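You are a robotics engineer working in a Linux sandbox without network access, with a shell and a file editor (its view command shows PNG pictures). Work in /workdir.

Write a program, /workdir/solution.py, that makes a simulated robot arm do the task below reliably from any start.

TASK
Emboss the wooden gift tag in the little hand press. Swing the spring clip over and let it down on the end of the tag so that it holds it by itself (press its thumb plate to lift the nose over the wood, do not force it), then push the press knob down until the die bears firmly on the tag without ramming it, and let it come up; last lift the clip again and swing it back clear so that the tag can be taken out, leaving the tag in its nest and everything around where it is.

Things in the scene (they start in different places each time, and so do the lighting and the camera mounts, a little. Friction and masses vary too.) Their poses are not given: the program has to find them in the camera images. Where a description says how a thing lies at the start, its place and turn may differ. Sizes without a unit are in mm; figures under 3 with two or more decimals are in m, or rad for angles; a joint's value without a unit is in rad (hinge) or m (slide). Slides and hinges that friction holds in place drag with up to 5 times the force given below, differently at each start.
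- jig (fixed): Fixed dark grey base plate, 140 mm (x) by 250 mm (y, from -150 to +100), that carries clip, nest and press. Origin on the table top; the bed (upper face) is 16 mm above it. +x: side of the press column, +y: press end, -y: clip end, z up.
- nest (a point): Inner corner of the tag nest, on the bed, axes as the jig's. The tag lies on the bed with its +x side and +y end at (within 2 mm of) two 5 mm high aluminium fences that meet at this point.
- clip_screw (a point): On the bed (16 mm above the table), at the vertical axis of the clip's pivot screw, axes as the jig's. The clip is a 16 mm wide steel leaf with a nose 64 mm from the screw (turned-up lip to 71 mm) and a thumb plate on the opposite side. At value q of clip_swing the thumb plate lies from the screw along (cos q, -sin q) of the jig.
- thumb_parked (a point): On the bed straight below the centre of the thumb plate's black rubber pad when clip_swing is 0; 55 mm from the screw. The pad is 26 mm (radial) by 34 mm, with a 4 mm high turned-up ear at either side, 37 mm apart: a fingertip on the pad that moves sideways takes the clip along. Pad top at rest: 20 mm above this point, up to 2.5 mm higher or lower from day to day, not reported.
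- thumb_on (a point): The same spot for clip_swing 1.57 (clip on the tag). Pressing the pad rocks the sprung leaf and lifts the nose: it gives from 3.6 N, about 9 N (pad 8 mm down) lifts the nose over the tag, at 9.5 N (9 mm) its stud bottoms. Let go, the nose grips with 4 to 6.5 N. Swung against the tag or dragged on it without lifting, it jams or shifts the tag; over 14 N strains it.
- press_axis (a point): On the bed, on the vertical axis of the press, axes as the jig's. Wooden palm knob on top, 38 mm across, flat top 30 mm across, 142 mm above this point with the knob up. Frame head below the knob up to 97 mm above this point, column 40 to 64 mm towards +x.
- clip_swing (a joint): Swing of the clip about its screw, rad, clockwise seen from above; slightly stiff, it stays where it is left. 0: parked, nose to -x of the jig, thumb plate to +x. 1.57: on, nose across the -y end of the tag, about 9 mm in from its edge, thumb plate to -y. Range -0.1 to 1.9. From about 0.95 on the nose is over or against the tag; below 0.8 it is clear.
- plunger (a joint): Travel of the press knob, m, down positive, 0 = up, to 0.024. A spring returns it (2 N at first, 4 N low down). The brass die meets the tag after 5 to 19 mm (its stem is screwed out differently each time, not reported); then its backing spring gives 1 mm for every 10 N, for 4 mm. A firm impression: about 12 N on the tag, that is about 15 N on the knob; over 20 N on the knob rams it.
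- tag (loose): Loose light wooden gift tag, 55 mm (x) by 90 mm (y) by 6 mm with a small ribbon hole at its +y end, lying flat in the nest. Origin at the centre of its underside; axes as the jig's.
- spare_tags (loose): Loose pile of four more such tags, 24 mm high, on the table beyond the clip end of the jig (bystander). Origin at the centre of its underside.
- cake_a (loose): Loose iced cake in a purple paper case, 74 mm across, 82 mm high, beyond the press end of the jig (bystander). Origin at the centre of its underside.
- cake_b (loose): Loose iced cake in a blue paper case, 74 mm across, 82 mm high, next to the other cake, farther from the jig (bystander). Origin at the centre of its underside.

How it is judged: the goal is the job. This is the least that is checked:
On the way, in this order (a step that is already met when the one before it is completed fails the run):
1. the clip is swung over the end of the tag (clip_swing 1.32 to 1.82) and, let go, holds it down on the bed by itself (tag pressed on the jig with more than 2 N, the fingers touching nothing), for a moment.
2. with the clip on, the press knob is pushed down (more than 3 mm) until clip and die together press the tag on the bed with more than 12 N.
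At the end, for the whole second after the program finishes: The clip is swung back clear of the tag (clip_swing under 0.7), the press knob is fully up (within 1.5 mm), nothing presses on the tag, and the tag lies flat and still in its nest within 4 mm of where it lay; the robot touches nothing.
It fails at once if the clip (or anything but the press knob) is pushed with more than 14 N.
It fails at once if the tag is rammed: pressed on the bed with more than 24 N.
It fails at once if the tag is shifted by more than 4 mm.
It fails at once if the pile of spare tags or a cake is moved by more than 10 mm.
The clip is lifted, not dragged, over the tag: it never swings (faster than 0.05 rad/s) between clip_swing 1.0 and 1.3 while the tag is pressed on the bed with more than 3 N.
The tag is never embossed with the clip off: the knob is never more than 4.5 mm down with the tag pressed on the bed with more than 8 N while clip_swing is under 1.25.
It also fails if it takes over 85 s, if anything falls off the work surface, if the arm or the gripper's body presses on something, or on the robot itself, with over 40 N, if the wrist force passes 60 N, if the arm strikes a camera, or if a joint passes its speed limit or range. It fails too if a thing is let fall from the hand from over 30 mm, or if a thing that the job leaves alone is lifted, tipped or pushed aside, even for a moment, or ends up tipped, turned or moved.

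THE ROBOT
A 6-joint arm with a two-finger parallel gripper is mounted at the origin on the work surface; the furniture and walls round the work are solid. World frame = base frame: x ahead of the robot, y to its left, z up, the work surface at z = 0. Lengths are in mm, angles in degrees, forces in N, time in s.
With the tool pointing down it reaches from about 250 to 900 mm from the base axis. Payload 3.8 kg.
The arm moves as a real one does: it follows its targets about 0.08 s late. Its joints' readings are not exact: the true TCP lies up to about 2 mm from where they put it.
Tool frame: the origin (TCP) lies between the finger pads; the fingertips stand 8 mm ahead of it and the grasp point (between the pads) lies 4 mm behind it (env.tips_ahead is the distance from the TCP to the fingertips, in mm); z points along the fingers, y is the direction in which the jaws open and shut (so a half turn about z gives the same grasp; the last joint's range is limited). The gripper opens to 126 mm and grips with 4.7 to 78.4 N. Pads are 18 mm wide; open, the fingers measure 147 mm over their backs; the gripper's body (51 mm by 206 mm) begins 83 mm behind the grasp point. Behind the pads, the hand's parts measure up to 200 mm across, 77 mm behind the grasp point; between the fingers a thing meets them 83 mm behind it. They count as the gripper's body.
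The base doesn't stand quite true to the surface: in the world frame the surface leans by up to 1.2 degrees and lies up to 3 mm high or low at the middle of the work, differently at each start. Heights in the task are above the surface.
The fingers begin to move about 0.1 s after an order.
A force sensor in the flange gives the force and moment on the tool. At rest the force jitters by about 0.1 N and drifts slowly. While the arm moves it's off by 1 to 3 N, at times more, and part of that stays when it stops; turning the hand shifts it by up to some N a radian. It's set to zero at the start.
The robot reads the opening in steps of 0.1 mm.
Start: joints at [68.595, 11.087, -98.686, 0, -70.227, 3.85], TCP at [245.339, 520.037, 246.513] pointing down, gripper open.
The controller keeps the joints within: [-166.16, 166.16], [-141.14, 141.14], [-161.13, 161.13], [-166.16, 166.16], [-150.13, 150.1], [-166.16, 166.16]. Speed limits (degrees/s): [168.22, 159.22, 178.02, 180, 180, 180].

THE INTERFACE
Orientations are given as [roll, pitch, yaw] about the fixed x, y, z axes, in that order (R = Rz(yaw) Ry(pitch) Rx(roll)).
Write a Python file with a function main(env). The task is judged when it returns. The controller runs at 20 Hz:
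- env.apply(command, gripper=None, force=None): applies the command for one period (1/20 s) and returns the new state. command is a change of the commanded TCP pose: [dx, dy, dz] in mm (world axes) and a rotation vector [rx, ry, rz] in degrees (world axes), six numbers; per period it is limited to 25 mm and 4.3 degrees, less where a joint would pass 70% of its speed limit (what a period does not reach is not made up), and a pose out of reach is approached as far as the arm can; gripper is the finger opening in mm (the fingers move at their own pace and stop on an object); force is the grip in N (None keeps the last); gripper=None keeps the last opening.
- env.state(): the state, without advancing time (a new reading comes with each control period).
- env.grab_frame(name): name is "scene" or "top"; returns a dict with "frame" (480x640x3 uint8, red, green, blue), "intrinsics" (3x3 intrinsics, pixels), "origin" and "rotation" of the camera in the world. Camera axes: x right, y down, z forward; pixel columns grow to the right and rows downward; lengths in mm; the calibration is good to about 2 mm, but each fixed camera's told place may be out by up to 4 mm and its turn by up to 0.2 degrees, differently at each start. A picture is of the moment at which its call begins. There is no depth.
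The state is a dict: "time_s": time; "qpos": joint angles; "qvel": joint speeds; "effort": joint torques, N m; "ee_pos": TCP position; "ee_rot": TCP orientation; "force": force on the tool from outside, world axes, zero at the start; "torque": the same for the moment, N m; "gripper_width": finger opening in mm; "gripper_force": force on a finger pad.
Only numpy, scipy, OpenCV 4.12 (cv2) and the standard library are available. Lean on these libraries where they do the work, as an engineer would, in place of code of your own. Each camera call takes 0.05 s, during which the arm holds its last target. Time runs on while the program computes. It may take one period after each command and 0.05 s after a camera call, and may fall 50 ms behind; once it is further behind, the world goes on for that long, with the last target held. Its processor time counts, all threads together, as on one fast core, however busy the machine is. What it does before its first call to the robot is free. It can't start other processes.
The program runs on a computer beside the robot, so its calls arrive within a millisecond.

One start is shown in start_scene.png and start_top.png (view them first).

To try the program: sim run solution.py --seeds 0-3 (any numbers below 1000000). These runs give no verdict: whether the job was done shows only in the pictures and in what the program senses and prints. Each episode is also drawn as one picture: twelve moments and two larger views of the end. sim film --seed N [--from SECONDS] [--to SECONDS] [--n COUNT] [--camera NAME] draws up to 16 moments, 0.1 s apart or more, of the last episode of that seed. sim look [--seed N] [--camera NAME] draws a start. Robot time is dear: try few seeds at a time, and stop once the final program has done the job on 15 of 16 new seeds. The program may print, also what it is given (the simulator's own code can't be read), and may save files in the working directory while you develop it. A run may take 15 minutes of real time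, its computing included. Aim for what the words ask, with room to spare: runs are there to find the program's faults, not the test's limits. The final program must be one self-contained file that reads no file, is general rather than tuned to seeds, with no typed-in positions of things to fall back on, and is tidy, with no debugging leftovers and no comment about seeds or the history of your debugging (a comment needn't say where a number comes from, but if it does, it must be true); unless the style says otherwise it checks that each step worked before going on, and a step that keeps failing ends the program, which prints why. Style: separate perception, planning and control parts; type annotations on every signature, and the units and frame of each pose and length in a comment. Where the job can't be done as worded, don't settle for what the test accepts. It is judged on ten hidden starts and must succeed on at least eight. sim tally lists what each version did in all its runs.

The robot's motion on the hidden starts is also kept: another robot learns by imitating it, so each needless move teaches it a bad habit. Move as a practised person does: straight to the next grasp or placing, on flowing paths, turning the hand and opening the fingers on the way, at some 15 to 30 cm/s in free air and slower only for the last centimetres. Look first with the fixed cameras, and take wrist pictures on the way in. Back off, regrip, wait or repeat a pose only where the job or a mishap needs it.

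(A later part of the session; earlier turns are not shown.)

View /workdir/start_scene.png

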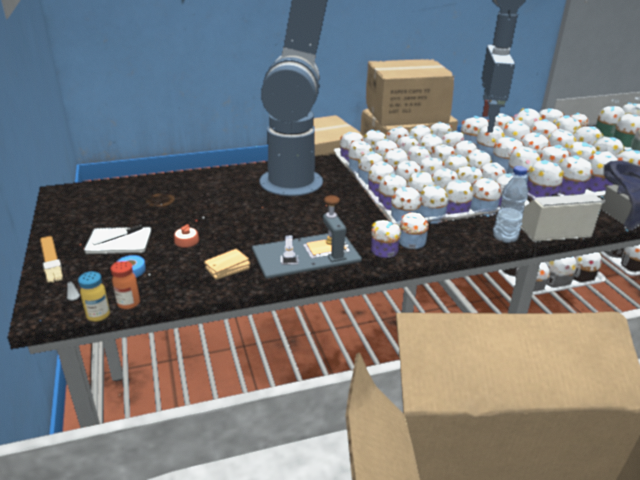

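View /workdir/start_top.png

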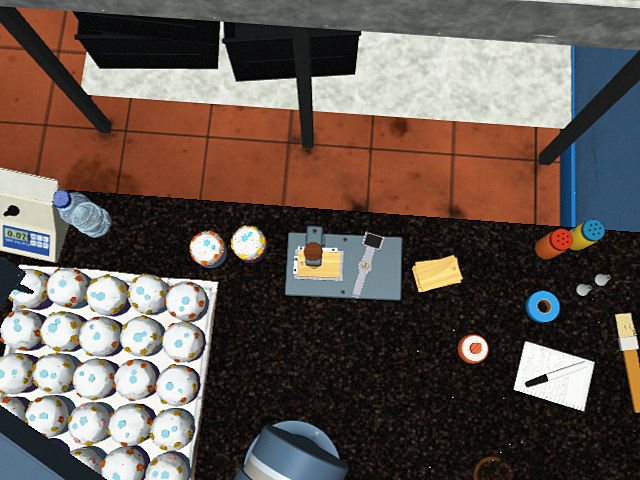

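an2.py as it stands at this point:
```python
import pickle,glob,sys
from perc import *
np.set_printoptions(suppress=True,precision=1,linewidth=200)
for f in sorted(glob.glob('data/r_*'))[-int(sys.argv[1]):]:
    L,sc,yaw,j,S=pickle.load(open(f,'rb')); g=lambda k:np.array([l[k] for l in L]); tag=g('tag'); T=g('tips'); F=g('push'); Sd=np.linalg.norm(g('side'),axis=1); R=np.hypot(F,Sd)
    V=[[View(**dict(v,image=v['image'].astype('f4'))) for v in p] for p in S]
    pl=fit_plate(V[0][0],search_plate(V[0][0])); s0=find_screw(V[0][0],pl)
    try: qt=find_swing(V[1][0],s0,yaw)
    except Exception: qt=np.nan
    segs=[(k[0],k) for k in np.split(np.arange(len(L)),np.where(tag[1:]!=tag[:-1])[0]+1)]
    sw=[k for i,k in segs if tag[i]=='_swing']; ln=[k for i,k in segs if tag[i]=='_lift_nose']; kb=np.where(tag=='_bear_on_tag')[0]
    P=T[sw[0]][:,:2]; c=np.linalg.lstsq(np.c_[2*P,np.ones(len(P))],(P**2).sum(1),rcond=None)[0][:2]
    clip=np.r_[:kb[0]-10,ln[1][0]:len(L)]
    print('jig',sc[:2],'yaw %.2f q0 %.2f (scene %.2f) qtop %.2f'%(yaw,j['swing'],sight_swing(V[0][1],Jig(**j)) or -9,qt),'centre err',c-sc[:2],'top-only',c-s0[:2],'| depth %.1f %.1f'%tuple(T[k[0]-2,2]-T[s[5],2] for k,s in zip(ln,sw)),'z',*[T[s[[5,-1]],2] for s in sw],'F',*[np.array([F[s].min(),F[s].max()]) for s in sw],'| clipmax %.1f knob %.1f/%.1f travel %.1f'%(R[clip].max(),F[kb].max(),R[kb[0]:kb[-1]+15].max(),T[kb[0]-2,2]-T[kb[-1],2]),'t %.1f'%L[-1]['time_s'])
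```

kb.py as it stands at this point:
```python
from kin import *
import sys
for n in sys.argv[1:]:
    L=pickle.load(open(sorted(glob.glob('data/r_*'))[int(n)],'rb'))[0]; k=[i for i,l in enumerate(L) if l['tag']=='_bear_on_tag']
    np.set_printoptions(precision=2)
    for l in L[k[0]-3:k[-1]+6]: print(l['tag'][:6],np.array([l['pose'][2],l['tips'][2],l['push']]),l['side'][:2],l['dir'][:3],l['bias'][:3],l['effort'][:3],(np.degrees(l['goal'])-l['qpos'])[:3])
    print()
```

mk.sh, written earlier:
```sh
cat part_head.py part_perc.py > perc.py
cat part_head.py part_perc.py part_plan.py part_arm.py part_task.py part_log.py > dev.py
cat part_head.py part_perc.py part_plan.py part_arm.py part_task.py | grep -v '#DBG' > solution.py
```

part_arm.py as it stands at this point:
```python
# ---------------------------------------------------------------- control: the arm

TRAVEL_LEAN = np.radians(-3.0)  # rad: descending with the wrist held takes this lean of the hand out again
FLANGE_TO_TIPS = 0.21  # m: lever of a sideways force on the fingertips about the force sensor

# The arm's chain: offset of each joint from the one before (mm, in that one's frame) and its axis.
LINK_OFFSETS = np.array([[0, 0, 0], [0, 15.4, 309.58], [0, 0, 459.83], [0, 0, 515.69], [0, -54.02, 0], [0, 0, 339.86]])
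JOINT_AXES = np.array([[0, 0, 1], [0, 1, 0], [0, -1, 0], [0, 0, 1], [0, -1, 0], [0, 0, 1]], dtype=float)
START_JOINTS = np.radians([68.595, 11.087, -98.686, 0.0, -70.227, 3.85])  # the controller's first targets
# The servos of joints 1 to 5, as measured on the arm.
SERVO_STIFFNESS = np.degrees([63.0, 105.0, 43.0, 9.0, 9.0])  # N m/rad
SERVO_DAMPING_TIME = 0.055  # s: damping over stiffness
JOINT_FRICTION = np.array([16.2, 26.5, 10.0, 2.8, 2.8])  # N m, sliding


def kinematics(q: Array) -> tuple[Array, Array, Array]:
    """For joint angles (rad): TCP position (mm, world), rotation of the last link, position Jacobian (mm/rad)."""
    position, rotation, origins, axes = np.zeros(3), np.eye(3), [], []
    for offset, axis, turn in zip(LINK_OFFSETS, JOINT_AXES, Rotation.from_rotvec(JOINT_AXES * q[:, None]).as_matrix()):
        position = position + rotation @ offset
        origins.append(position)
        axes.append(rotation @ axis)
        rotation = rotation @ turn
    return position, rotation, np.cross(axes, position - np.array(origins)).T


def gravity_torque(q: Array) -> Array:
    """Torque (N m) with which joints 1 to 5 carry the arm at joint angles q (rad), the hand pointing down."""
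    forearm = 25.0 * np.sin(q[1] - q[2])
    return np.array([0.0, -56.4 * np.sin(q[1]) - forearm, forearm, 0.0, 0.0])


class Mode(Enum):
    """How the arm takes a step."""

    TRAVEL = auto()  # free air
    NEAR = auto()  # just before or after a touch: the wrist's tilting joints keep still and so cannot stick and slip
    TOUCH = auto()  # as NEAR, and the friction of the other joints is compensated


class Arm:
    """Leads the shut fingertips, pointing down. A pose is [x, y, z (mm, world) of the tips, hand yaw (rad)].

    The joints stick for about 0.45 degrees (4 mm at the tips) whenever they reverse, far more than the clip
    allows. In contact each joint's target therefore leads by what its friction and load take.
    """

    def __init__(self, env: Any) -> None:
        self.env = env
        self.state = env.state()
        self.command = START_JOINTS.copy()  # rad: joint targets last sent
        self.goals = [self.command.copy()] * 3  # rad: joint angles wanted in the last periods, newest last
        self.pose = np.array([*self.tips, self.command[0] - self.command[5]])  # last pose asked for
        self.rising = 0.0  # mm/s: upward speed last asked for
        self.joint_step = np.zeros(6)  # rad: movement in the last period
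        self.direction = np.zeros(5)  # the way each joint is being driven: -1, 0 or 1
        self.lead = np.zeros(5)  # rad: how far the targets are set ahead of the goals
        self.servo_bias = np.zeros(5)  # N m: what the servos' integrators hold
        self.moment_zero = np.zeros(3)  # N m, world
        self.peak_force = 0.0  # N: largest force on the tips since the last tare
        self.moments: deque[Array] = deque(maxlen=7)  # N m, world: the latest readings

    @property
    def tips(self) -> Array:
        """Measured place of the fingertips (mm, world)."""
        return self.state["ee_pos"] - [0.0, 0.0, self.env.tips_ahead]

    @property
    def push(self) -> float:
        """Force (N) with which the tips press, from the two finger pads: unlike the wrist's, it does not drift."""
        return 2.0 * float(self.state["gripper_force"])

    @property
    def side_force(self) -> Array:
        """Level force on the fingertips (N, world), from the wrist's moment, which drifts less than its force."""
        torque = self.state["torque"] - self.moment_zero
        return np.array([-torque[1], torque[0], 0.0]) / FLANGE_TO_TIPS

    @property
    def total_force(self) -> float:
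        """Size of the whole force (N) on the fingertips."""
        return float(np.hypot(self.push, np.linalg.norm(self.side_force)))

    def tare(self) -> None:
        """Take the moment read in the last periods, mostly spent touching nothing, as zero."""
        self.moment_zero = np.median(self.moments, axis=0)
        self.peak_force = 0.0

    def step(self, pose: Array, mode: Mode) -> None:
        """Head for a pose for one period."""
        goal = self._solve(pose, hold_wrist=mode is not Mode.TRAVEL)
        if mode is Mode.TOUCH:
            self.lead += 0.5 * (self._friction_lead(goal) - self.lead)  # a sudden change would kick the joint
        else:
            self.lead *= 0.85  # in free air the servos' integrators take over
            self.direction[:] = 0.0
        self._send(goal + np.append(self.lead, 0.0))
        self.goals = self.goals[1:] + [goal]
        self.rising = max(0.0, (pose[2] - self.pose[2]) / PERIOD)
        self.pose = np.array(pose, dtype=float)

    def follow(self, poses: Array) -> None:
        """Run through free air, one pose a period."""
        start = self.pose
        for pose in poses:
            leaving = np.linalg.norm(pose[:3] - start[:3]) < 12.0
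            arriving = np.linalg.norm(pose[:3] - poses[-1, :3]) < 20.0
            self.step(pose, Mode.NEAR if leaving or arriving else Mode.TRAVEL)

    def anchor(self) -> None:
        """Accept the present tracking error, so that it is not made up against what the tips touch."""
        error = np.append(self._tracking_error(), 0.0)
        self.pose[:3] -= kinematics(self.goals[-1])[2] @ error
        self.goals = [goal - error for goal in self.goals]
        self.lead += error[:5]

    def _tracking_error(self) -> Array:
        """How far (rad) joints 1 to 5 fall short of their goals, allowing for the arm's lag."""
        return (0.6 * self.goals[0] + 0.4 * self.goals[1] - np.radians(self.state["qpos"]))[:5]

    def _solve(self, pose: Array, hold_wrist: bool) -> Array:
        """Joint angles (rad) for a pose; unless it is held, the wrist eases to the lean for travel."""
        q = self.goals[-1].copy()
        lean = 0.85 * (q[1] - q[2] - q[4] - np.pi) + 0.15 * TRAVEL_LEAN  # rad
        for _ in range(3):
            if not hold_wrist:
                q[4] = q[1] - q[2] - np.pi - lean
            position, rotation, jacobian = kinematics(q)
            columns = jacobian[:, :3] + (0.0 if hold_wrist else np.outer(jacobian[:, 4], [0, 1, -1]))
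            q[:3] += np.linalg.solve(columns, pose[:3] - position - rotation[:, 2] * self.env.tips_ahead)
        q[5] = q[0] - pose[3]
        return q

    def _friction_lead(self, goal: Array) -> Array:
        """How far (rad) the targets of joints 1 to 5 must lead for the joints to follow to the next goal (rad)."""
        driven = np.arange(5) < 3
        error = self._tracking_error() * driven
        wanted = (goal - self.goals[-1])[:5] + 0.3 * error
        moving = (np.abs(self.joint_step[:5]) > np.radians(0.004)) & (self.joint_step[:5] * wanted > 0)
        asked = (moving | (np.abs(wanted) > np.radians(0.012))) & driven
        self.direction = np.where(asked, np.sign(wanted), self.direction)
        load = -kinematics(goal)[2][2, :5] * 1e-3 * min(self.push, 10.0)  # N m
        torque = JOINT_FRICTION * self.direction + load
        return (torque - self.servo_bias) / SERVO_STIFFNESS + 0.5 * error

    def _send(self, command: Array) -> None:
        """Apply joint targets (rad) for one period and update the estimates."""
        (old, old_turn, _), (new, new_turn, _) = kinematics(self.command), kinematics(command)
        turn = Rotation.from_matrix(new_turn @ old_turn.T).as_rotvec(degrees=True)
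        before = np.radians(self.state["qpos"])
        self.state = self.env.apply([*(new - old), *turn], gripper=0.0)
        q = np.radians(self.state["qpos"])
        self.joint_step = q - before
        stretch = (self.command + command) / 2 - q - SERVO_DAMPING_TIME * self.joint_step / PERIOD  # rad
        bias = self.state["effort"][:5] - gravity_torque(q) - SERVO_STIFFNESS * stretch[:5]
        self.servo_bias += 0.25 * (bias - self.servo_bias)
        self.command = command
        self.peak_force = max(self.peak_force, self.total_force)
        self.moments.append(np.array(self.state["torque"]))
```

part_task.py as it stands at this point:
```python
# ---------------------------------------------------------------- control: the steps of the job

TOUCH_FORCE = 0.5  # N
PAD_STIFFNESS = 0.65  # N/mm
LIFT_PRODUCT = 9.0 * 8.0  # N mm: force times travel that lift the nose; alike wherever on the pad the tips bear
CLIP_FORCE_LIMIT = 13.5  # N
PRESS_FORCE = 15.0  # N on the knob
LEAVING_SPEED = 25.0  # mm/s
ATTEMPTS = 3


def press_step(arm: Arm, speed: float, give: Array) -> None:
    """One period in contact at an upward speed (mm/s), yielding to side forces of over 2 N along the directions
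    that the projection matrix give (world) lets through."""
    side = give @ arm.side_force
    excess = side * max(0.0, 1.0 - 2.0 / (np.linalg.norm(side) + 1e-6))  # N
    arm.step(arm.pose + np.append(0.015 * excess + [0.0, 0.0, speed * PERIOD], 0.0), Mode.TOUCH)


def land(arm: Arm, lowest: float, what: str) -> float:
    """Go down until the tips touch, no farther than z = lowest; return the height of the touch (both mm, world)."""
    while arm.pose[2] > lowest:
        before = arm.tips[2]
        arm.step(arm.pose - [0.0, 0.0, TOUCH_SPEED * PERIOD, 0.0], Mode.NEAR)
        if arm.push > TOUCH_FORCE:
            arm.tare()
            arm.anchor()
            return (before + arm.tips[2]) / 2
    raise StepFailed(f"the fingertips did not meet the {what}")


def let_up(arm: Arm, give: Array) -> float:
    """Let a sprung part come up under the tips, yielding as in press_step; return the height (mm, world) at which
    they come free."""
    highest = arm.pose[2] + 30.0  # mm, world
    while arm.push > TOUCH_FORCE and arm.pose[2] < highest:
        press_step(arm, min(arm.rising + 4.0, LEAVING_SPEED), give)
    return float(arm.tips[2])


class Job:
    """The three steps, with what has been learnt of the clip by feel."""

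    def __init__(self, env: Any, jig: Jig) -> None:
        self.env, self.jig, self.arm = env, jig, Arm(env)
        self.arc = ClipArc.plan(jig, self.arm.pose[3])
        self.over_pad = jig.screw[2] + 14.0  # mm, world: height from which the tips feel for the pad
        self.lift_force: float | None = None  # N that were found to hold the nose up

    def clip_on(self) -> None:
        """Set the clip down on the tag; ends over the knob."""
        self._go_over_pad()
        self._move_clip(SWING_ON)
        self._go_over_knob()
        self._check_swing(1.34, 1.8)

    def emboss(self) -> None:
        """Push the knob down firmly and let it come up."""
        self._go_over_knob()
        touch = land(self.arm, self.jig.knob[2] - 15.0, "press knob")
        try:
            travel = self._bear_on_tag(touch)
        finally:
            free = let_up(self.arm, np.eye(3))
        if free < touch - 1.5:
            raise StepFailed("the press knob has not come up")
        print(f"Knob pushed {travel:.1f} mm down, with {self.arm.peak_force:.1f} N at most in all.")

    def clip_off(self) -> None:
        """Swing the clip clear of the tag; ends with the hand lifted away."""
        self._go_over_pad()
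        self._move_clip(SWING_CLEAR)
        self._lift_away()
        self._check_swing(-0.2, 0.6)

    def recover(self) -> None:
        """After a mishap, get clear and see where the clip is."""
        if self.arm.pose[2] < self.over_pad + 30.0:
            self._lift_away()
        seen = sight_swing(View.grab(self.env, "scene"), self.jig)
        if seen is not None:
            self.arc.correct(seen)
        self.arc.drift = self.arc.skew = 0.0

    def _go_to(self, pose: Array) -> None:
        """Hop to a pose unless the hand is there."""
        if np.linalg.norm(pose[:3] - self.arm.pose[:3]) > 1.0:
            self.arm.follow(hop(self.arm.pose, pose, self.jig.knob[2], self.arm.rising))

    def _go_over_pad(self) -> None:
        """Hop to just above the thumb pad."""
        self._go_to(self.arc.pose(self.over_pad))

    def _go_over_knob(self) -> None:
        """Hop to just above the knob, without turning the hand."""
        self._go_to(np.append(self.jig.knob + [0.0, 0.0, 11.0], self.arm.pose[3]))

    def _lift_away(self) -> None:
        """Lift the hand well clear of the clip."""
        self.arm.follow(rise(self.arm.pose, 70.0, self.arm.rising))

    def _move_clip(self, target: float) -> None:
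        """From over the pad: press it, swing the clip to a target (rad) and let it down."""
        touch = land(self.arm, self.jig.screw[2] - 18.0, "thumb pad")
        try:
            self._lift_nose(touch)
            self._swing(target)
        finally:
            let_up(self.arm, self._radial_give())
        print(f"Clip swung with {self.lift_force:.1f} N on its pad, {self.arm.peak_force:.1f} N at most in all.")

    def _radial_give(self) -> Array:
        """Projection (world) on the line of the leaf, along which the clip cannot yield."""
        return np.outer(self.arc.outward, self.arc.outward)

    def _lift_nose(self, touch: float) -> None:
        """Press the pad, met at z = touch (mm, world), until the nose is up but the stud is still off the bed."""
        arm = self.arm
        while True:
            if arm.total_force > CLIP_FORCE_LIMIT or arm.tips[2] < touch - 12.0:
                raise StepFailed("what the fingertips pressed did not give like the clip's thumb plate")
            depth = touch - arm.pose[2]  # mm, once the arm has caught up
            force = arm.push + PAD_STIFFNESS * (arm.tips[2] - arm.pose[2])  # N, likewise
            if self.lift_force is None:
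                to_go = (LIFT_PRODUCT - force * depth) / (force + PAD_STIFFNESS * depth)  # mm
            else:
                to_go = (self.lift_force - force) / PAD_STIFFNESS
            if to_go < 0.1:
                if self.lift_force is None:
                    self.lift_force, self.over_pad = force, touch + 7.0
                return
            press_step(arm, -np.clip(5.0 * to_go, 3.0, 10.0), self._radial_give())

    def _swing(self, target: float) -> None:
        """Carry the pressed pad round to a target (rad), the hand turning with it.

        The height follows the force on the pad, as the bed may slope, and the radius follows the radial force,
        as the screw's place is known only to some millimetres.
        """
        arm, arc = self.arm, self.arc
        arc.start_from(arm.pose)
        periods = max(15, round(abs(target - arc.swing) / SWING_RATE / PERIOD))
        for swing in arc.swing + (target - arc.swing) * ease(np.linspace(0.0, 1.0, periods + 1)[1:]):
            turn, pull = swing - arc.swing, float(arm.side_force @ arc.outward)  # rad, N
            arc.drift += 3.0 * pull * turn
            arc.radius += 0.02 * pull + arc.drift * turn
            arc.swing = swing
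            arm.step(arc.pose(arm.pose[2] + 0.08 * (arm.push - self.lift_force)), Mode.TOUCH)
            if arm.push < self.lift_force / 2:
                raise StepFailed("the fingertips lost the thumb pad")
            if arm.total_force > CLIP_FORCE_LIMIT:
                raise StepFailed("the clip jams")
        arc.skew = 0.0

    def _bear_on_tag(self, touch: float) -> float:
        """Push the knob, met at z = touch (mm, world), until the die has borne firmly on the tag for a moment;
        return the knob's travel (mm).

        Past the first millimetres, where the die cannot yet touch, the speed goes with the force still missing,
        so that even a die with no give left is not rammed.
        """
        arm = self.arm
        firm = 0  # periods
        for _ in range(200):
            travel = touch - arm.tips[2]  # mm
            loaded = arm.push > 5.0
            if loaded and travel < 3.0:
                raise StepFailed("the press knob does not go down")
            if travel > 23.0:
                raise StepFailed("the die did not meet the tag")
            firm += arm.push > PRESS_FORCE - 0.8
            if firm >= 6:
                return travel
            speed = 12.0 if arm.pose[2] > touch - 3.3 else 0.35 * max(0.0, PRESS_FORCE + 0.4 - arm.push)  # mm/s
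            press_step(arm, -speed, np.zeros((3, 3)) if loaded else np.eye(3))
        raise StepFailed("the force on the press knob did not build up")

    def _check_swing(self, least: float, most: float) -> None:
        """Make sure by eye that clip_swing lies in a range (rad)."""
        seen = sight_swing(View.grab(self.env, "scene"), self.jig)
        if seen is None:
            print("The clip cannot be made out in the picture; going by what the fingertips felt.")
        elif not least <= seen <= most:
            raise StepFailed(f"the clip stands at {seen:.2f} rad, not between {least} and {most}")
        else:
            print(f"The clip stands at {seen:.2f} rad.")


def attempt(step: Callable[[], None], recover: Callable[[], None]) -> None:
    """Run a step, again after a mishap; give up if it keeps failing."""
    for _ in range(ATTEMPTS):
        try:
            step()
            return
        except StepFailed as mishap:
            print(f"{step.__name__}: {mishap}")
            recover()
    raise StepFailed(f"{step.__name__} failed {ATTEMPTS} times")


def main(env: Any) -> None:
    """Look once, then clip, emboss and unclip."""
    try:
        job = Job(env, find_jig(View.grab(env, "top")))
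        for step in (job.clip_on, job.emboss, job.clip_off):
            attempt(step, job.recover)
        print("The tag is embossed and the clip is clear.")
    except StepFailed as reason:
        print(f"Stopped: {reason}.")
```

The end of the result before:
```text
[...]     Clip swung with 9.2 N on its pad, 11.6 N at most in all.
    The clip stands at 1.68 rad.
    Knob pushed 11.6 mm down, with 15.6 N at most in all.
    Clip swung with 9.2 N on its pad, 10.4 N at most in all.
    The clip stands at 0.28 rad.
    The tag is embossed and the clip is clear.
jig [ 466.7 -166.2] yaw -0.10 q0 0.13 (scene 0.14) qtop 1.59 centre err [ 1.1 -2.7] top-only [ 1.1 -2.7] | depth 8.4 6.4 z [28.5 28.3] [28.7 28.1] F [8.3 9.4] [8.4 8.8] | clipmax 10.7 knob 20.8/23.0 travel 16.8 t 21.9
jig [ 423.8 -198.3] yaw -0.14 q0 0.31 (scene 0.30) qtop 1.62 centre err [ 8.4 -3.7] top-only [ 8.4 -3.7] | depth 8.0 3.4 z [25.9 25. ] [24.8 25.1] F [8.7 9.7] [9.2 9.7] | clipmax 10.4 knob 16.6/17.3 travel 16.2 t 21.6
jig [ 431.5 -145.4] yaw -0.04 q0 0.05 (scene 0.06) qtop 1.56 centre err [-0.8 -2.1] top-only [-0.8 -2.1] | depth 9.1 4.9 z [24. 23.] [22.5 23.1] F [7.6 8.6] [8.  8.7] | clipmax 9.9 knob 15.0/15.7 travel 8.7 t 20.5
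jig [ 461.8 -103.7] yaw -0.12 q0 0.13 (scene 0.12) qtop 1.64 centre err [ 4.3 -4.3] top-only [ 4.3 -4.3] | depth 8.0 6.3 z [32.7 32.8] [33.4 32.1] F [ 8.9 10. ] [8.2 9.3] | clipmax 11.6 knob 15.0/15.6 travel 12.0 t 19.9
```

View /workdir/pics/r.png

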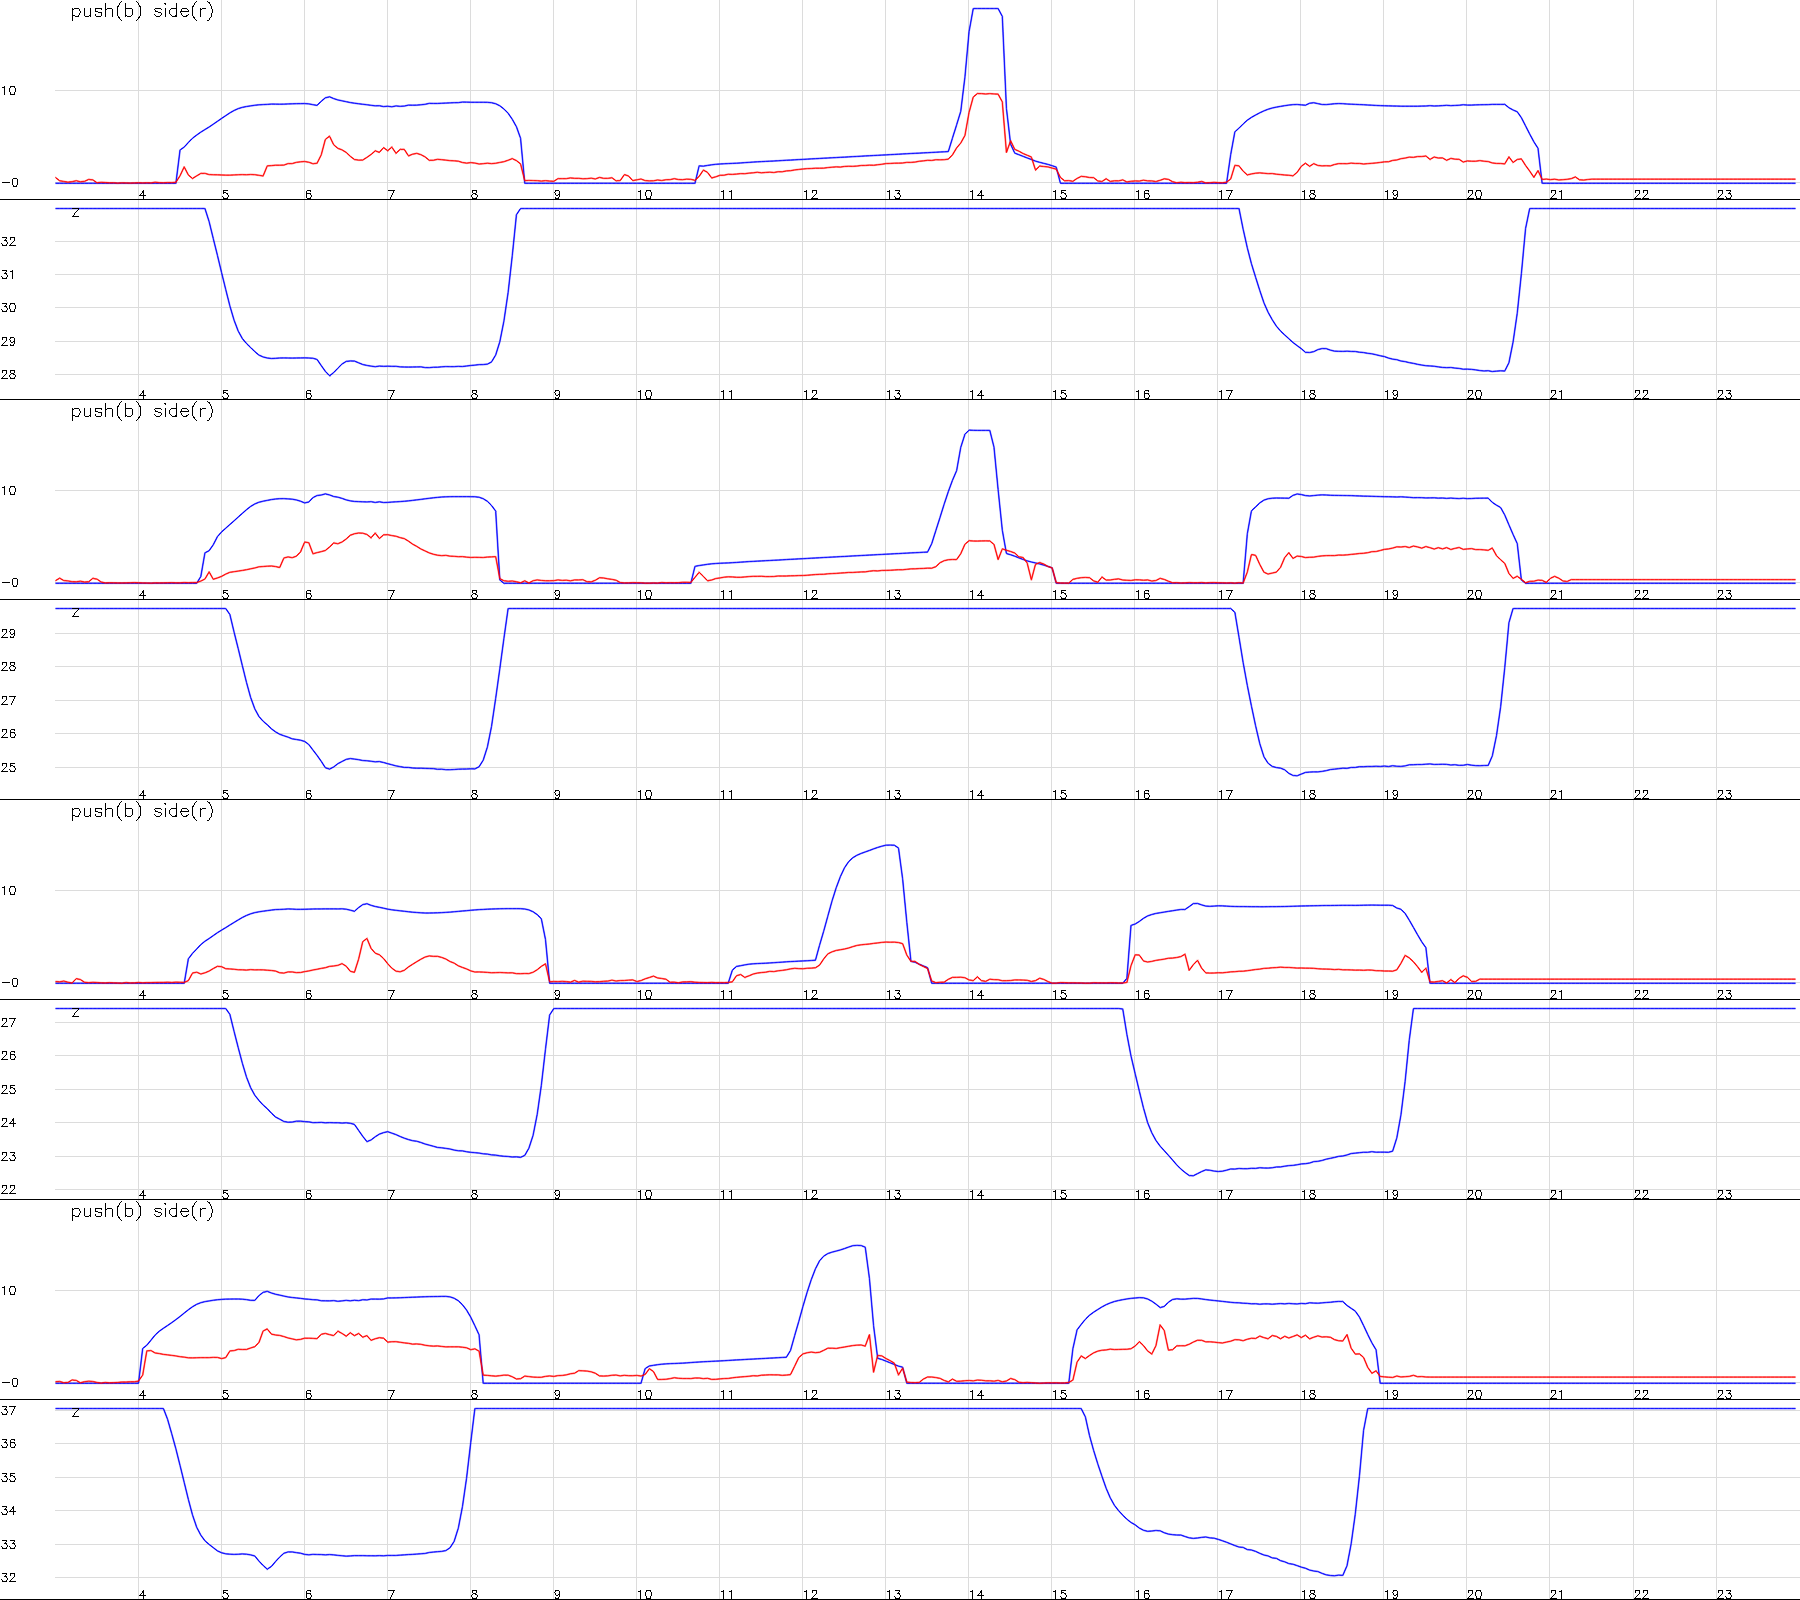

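```bash
cd /workdir; python3 - <<'E'
s=open('part_arm.py').read()
s=s.replace("        self.servo_bias = np.zeros(5)","        self.load = 0.0  # N: the push that the lead allows for\n        self.servo_bias = np.zeros(5)")
s=s.replace("1e-3 * min(self.push, 10.0)","1e-3 * self.load")
s=s.replace("        self.command = command\n","        self.command = command\n        self.load = min(self.push, self.load + 0.3, 9.0)  # slow to rise, so that the arm yields to a hard stop\n")
open('part_arm.py','w').write(s)
s=open('part_task.py').read()
s=s.replace("LIFT_PRODUCT = 9.0 * 8.0  # N mm: force times travel that lift the nose; alike wherever on the pad the tips bear","LIFT_PRODUCT = 68.0  # N mm: force times travel that lift the nose, alike wherever on the pad the tips bear")
open('part_task.py','w').write(s)
E
sh mk.sh; for s in 10 2; do sim run dev.py --seeds $s | grep -v -e drawn -e '1 run' -e printed; done; python3 an2.py 2; python3 kb.py -2 | tail -42
```

```text
seed 10: ran (23.21 s, 0.06 s of it while the program computed)
  peaks (forces smoothed over 0.04 s; joint_speed as a share of its limit): {'wrist_N': 20.36, 'joint_speed': 0.24}
    Clip swung with 8.4 N on its pad, 10.7 N at most in all.
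    The clip stands at 1.60 rad.
    Knob pushed 16.4 mm down, with 20.5 N at most in all.
    Clip swung with 8.4 N on its pad, 8.8 N at most in all.
    The clip stands at 0.26 rad.
    The tag is embossed and the clip is clear.
seed 2: ran (21.96 s, 0.06 s of it while the program computed)
  peaks (forces smoothed over 0.04 s; joint_speed as a share of its limit): {'wrist_N': 16.23, 'joint_speed': 0.27}
    Clip swung with 7.9 N on its pad, 9.6 N at most in all.
    The clip stands at 1.48 rad.
    Knob pushed 8.4 mm down, with 16.3 N at most in all.
    Clip swung with 7.9 N on its pad, 8.9 N at most in all.
    The clip stands at 0.24 rad.
    The tag is embossed and the clip is clear.
jig [ 466.7 -166.2] yaw -0.10 q0 0.13 (scene 0.14) qtop 1.59 centre err [ 1.1 -2.7] top-only [ 1.1 -2.7] | depth 8.2 5.9 z [28.7 28.7] [29.2 28.5] F [8.1 9.3] [8.1 8.5] | clipmax 10.7 knob 17.9/20.5 travel 16.8 t 21.8
jig [ 431.5 -145.4] yaw -0.04 q0 0.05 (scene 0.06) qtop 1.56 centre err [-0.8 -2.1] top-only [-0.8 -2.1] | depth 8.7 4.4 z [24.4 23.5] [23.  23.6] F [7.4 8.4] [7.6 8.4] | clipmax 9.6 knob 15.2/16.3 travel 8.7 t 20.5
_bear_ [149.35 149.68   2.85] [-0.74  1.62] [0. 1. 1.] [ 2.01 29.5   9.63] [ 0.6   1.31 30.95] [-0.    0.06  0.02]
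_bear_ [149.13 149.45   2.87] [-0.74  1.64] [0. 1. 1.] [ 1.98 29.51  9.61] [ 0.12  1.33 30.93] [-0.    0.06  0.03]
_bear_ [148.91 149.24   2.9 ] [-0.73  1.65] [0. 1. 1.] [ 1.88 29.51  9.65] [-0.3   1.33 30.92] [0.   0.06 0.03]
_bear_ [148.69 149.01   2.92] [-0.77  1.72] [0. 1. 1.] [ 1.75 29.57  9.65] [-0.65  1.33 30.91] [-0.    0.06  0.03]
_bear_ [148.47 148.79   2.94] [-0.75  1.76] [0. 1. 1.] [ 1.56 29.59  9.67] [-0.96  1.3  30.89] [-0.    0.06  0.03]
_bear_ [148.26 148.58   2.97] [-0.69  1.8 ] [0. 1. 1.] [ 1.31 29.54  9.67] [-1.23  1.26 30.87] [-0.    0.06  0.03]
_bear_ [148.04 148.36   2.99] [-0.69  1.79] [0. 1. 1.] [ 1.05 29.51  9.66] [-1.42  1.29 30.85] [-0.    0.06  0.03]
_bear_ [147.82 148.13   3.02] [-0.71  1.8 ] [0. 1. 1.] [ 0.77 29.6   9.67] [-1.54  1.3  30.84] [-0.    0.06  0.03]
_bear_ [147.61 147.91   3.04] [-0.75  1.83] [0. 1. 1.] [ 0.51 29.56  9.64] [-1.6   1.25 30.82] [-0.    0.06  0.03]
_bear_ [147.39 147.7    3.07] [-0.74  1.89] [0. 1. 1.] [ 0.17 29.6   9.65] [-1.6   1.21 30.82] [0.   0.06 0.03]
_bear_ [147.17 147.48   3.09] [-0.76  1.93] [0. 1. 1.] [-0.06 29.61  9.66] [-1.51  1.19 30.81] [-0.    0.06  0.03]
_bear_ [146.96 147.26   3.11] [-0.7   1.99] [0. 1. 1.] [-0.29 29.65  9.64] [-1.34  1.17 30.79] [-0.    0.06  0.03]
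_bear_ [146.74 147.04   3.14] [-0.73  2.  ] [0. 1. 1.] [-0.47 29.65  9.64] [-1.19  1.16 30.79] [-0.    0.06  0.03]
_bear_ [146.53 146.83   3.16] [-0.72  2.03] [0. 1. 1.] [-0.64 29.61  9.62] [-1.01  1.16 30.77] [-0.    0.06  0.03]
_bear_ [146.31 146.61   3.19] [-0.79  2.04] [0. 1. 1.] [-0.76 29.62  9.61] [-0.8   1.19 30.78] [-0.    0.06  0.03]
_bear_ [146.1  146.39   3.21] [-0.82  2.03] [0. 1. 1.] [-0.86 29.68  9.61] [-0.57  1.17 30.77] [0.   0.06 0.03]
_bear_ [145.89 146.19   3.23] [-0.86  2.05] [0. 1. 1.] [-0.91 29.64  9.61] [-0.33  1.1  30.76] [0.   0.06 0.03]
_bear_ [145.67 145.96   3.26] [-0.85  2.13] [0. 1. 1.] [-0.9  29.72  9.59] [-0.07  1.08 30.75] [0.   0.06 0.03]
_bear_ [145.46 145.76   3.28] [-0.84  2.14] [0. 1. 1.] [-0.86 29.67  9.59] [ 0.17  1.06 30.74] [0.   0.06 0.03]
_bear_ [145.25 145.54   3.31] [-0.88  2.14] [0. 1. 1.] [-0.78 29.73  9.59] [ 0.37  1.06 30.73] [0.   0.06 0.03]
_bear_ [145.04 145.33   3.33] [-0.9   2.24] [0. 1. 1.] [-0.7  29.73  9.59] [ 0.55  1.05 30.73] [0.   0.06 0.03]
_bear_ [144.83 145.12   3.35] [-0.87  2.28] [0. 1. 1.] [-0.61 29.71  9.58] [ 0.72  1.04 30.72] [0.   0.06 0.03]
_bear_ [144.62 144.9    3.37] [-0.93  2.3 ] [0. 1. 1.] [-0.5  29.76  9.56] [ 0.91  1.05 30.7 ] [0.   0.06 0.03]
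_bear_ [144.41 144.7    3.4 ] [-0.9   2.34] [0. 1. 1.] [-0.35 29.8   9.59] [ 1.11  1.02 30.68] [0.01 0.06 0.03]
_bear_ [144.2  144.49   3.42] [-0.95  2.38] [0. 1. 1.] [-0.14 29.74  9.58] [ 1.27  0.96 30.66] [0.   0.06 0.03]
_bear_ [143.99 144.28   3.45] [-0.9  2.4] [0. 1. 1.] [-0.01 29.77  9.59] [ 1.37  1.   30.64] [0.01 0.06 0.03]
_bear_ [143.78 144.1    4.96] [-1.45  2.69] [0. 1. 1.] [ 0.18 29.76  9.59] [ 1.45  1.26 30.45] [0.01 0.06 0.02]
_bear_ [143.59 143.94   6.39] [-2.45  2.93] [0. 1. 1.] [ 0.35 29.76  9.59] [ 1.53  1.66 30.17] [0.01 0.06 0.02]
_bear_ [143.44 143.78   7.75] [-3.28  3.09] [0. 1. 1.] [ 0.45 29.81  9.6 ] [ 1.41  2.02 30.05] [0.01 0.06 0.02]
_bear_ [143.3  143.65  10.4 ] [-4.01  3.38] [0. 1. 1.] [ 0.52 29.78  9.61] [ 1.25  2.44 29.89] [0.01 0.05 0.01]
_bear_ [143.21 143.61  14.42] [-6.75  3.84] [0. 1. 1.] [ 0.58 29.79  9.64] [ 1.16  3.65 29.21] [0.01 0.05 0.01]
_bear_ [143.2  143.59  16.45] [-8.52  4.02] [0. 1. 1.] [ 0.63 29.75  9.67] [ 1.1   4.47 29.04] [ 0.01  0.05 -0.  ]
_bear_ [143.2  143.58  17.79] [-9.11  4.2 ] [0. 1. 1.] [ 0.65 29.71  9.71] [ 1.05  5.2  28.99] [ 0.01  0.04 -0.01]
_bear_ [143.2  143.57  17.88] [-9.16  4.13] [0. 1. 1.] [ 0.66 29.55  9.69] [ 1.    5.74 28.77] [ 0.01  0.04 -0.  ]
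_bear_ [143.2  143.58  17.88] [-9.15  4.14] [0. 1. 1.] [ 0.73 29.42  9.68] [ 0.99  6.11 28.59] [ 0.01  0.04 -0.  ]
_bear_ [143.2  143.58  17.88] [-9.15  4.15] [0. 1. 1.] [ 0.72 29.32  9.68] [ 0.95  6.46 28.46] [ 0.01  0.04 -0.  ]
let_up [143.4  143.58  17.88] [-9.18  4.16] [ 0. -1. -1.] [ 0.77 28.57  9.73] [  1.16 -11.28  23.03] [ 0.01 -0.   -0.03]
let_up [143.8  143.56  17.88] [-9.17  4.17] [ 0. -1. -1.] [ 0.82 26.93  9.53] [  1.62 -41.59  13.45] [ 0.02 -0.08 -0.06]
let_up [144.4  143.61  15.84] [-8.68  4.04] [ 0. -1. -1.] [ 0.89 26.33  9.28] [  2.04 -56.21   7.68] [ 0.02 -0.18 -0.09]
let_up [145.2  143.76   7.82] [-2.48  3.13] [ 0. -1. -1.] [ 0.96 26.97  9.45] [  2.45 -59.53   8.16] [ 0.03 -0.26 -0.11]
let_up [146.2  144.22   3.79] [3.69 1.96] [ 0. -1. -1.] [ 1.   27.82  9.46] [  2.79 -59.5    7.97] [ 0.03 -0.32 -0.1 ]
```

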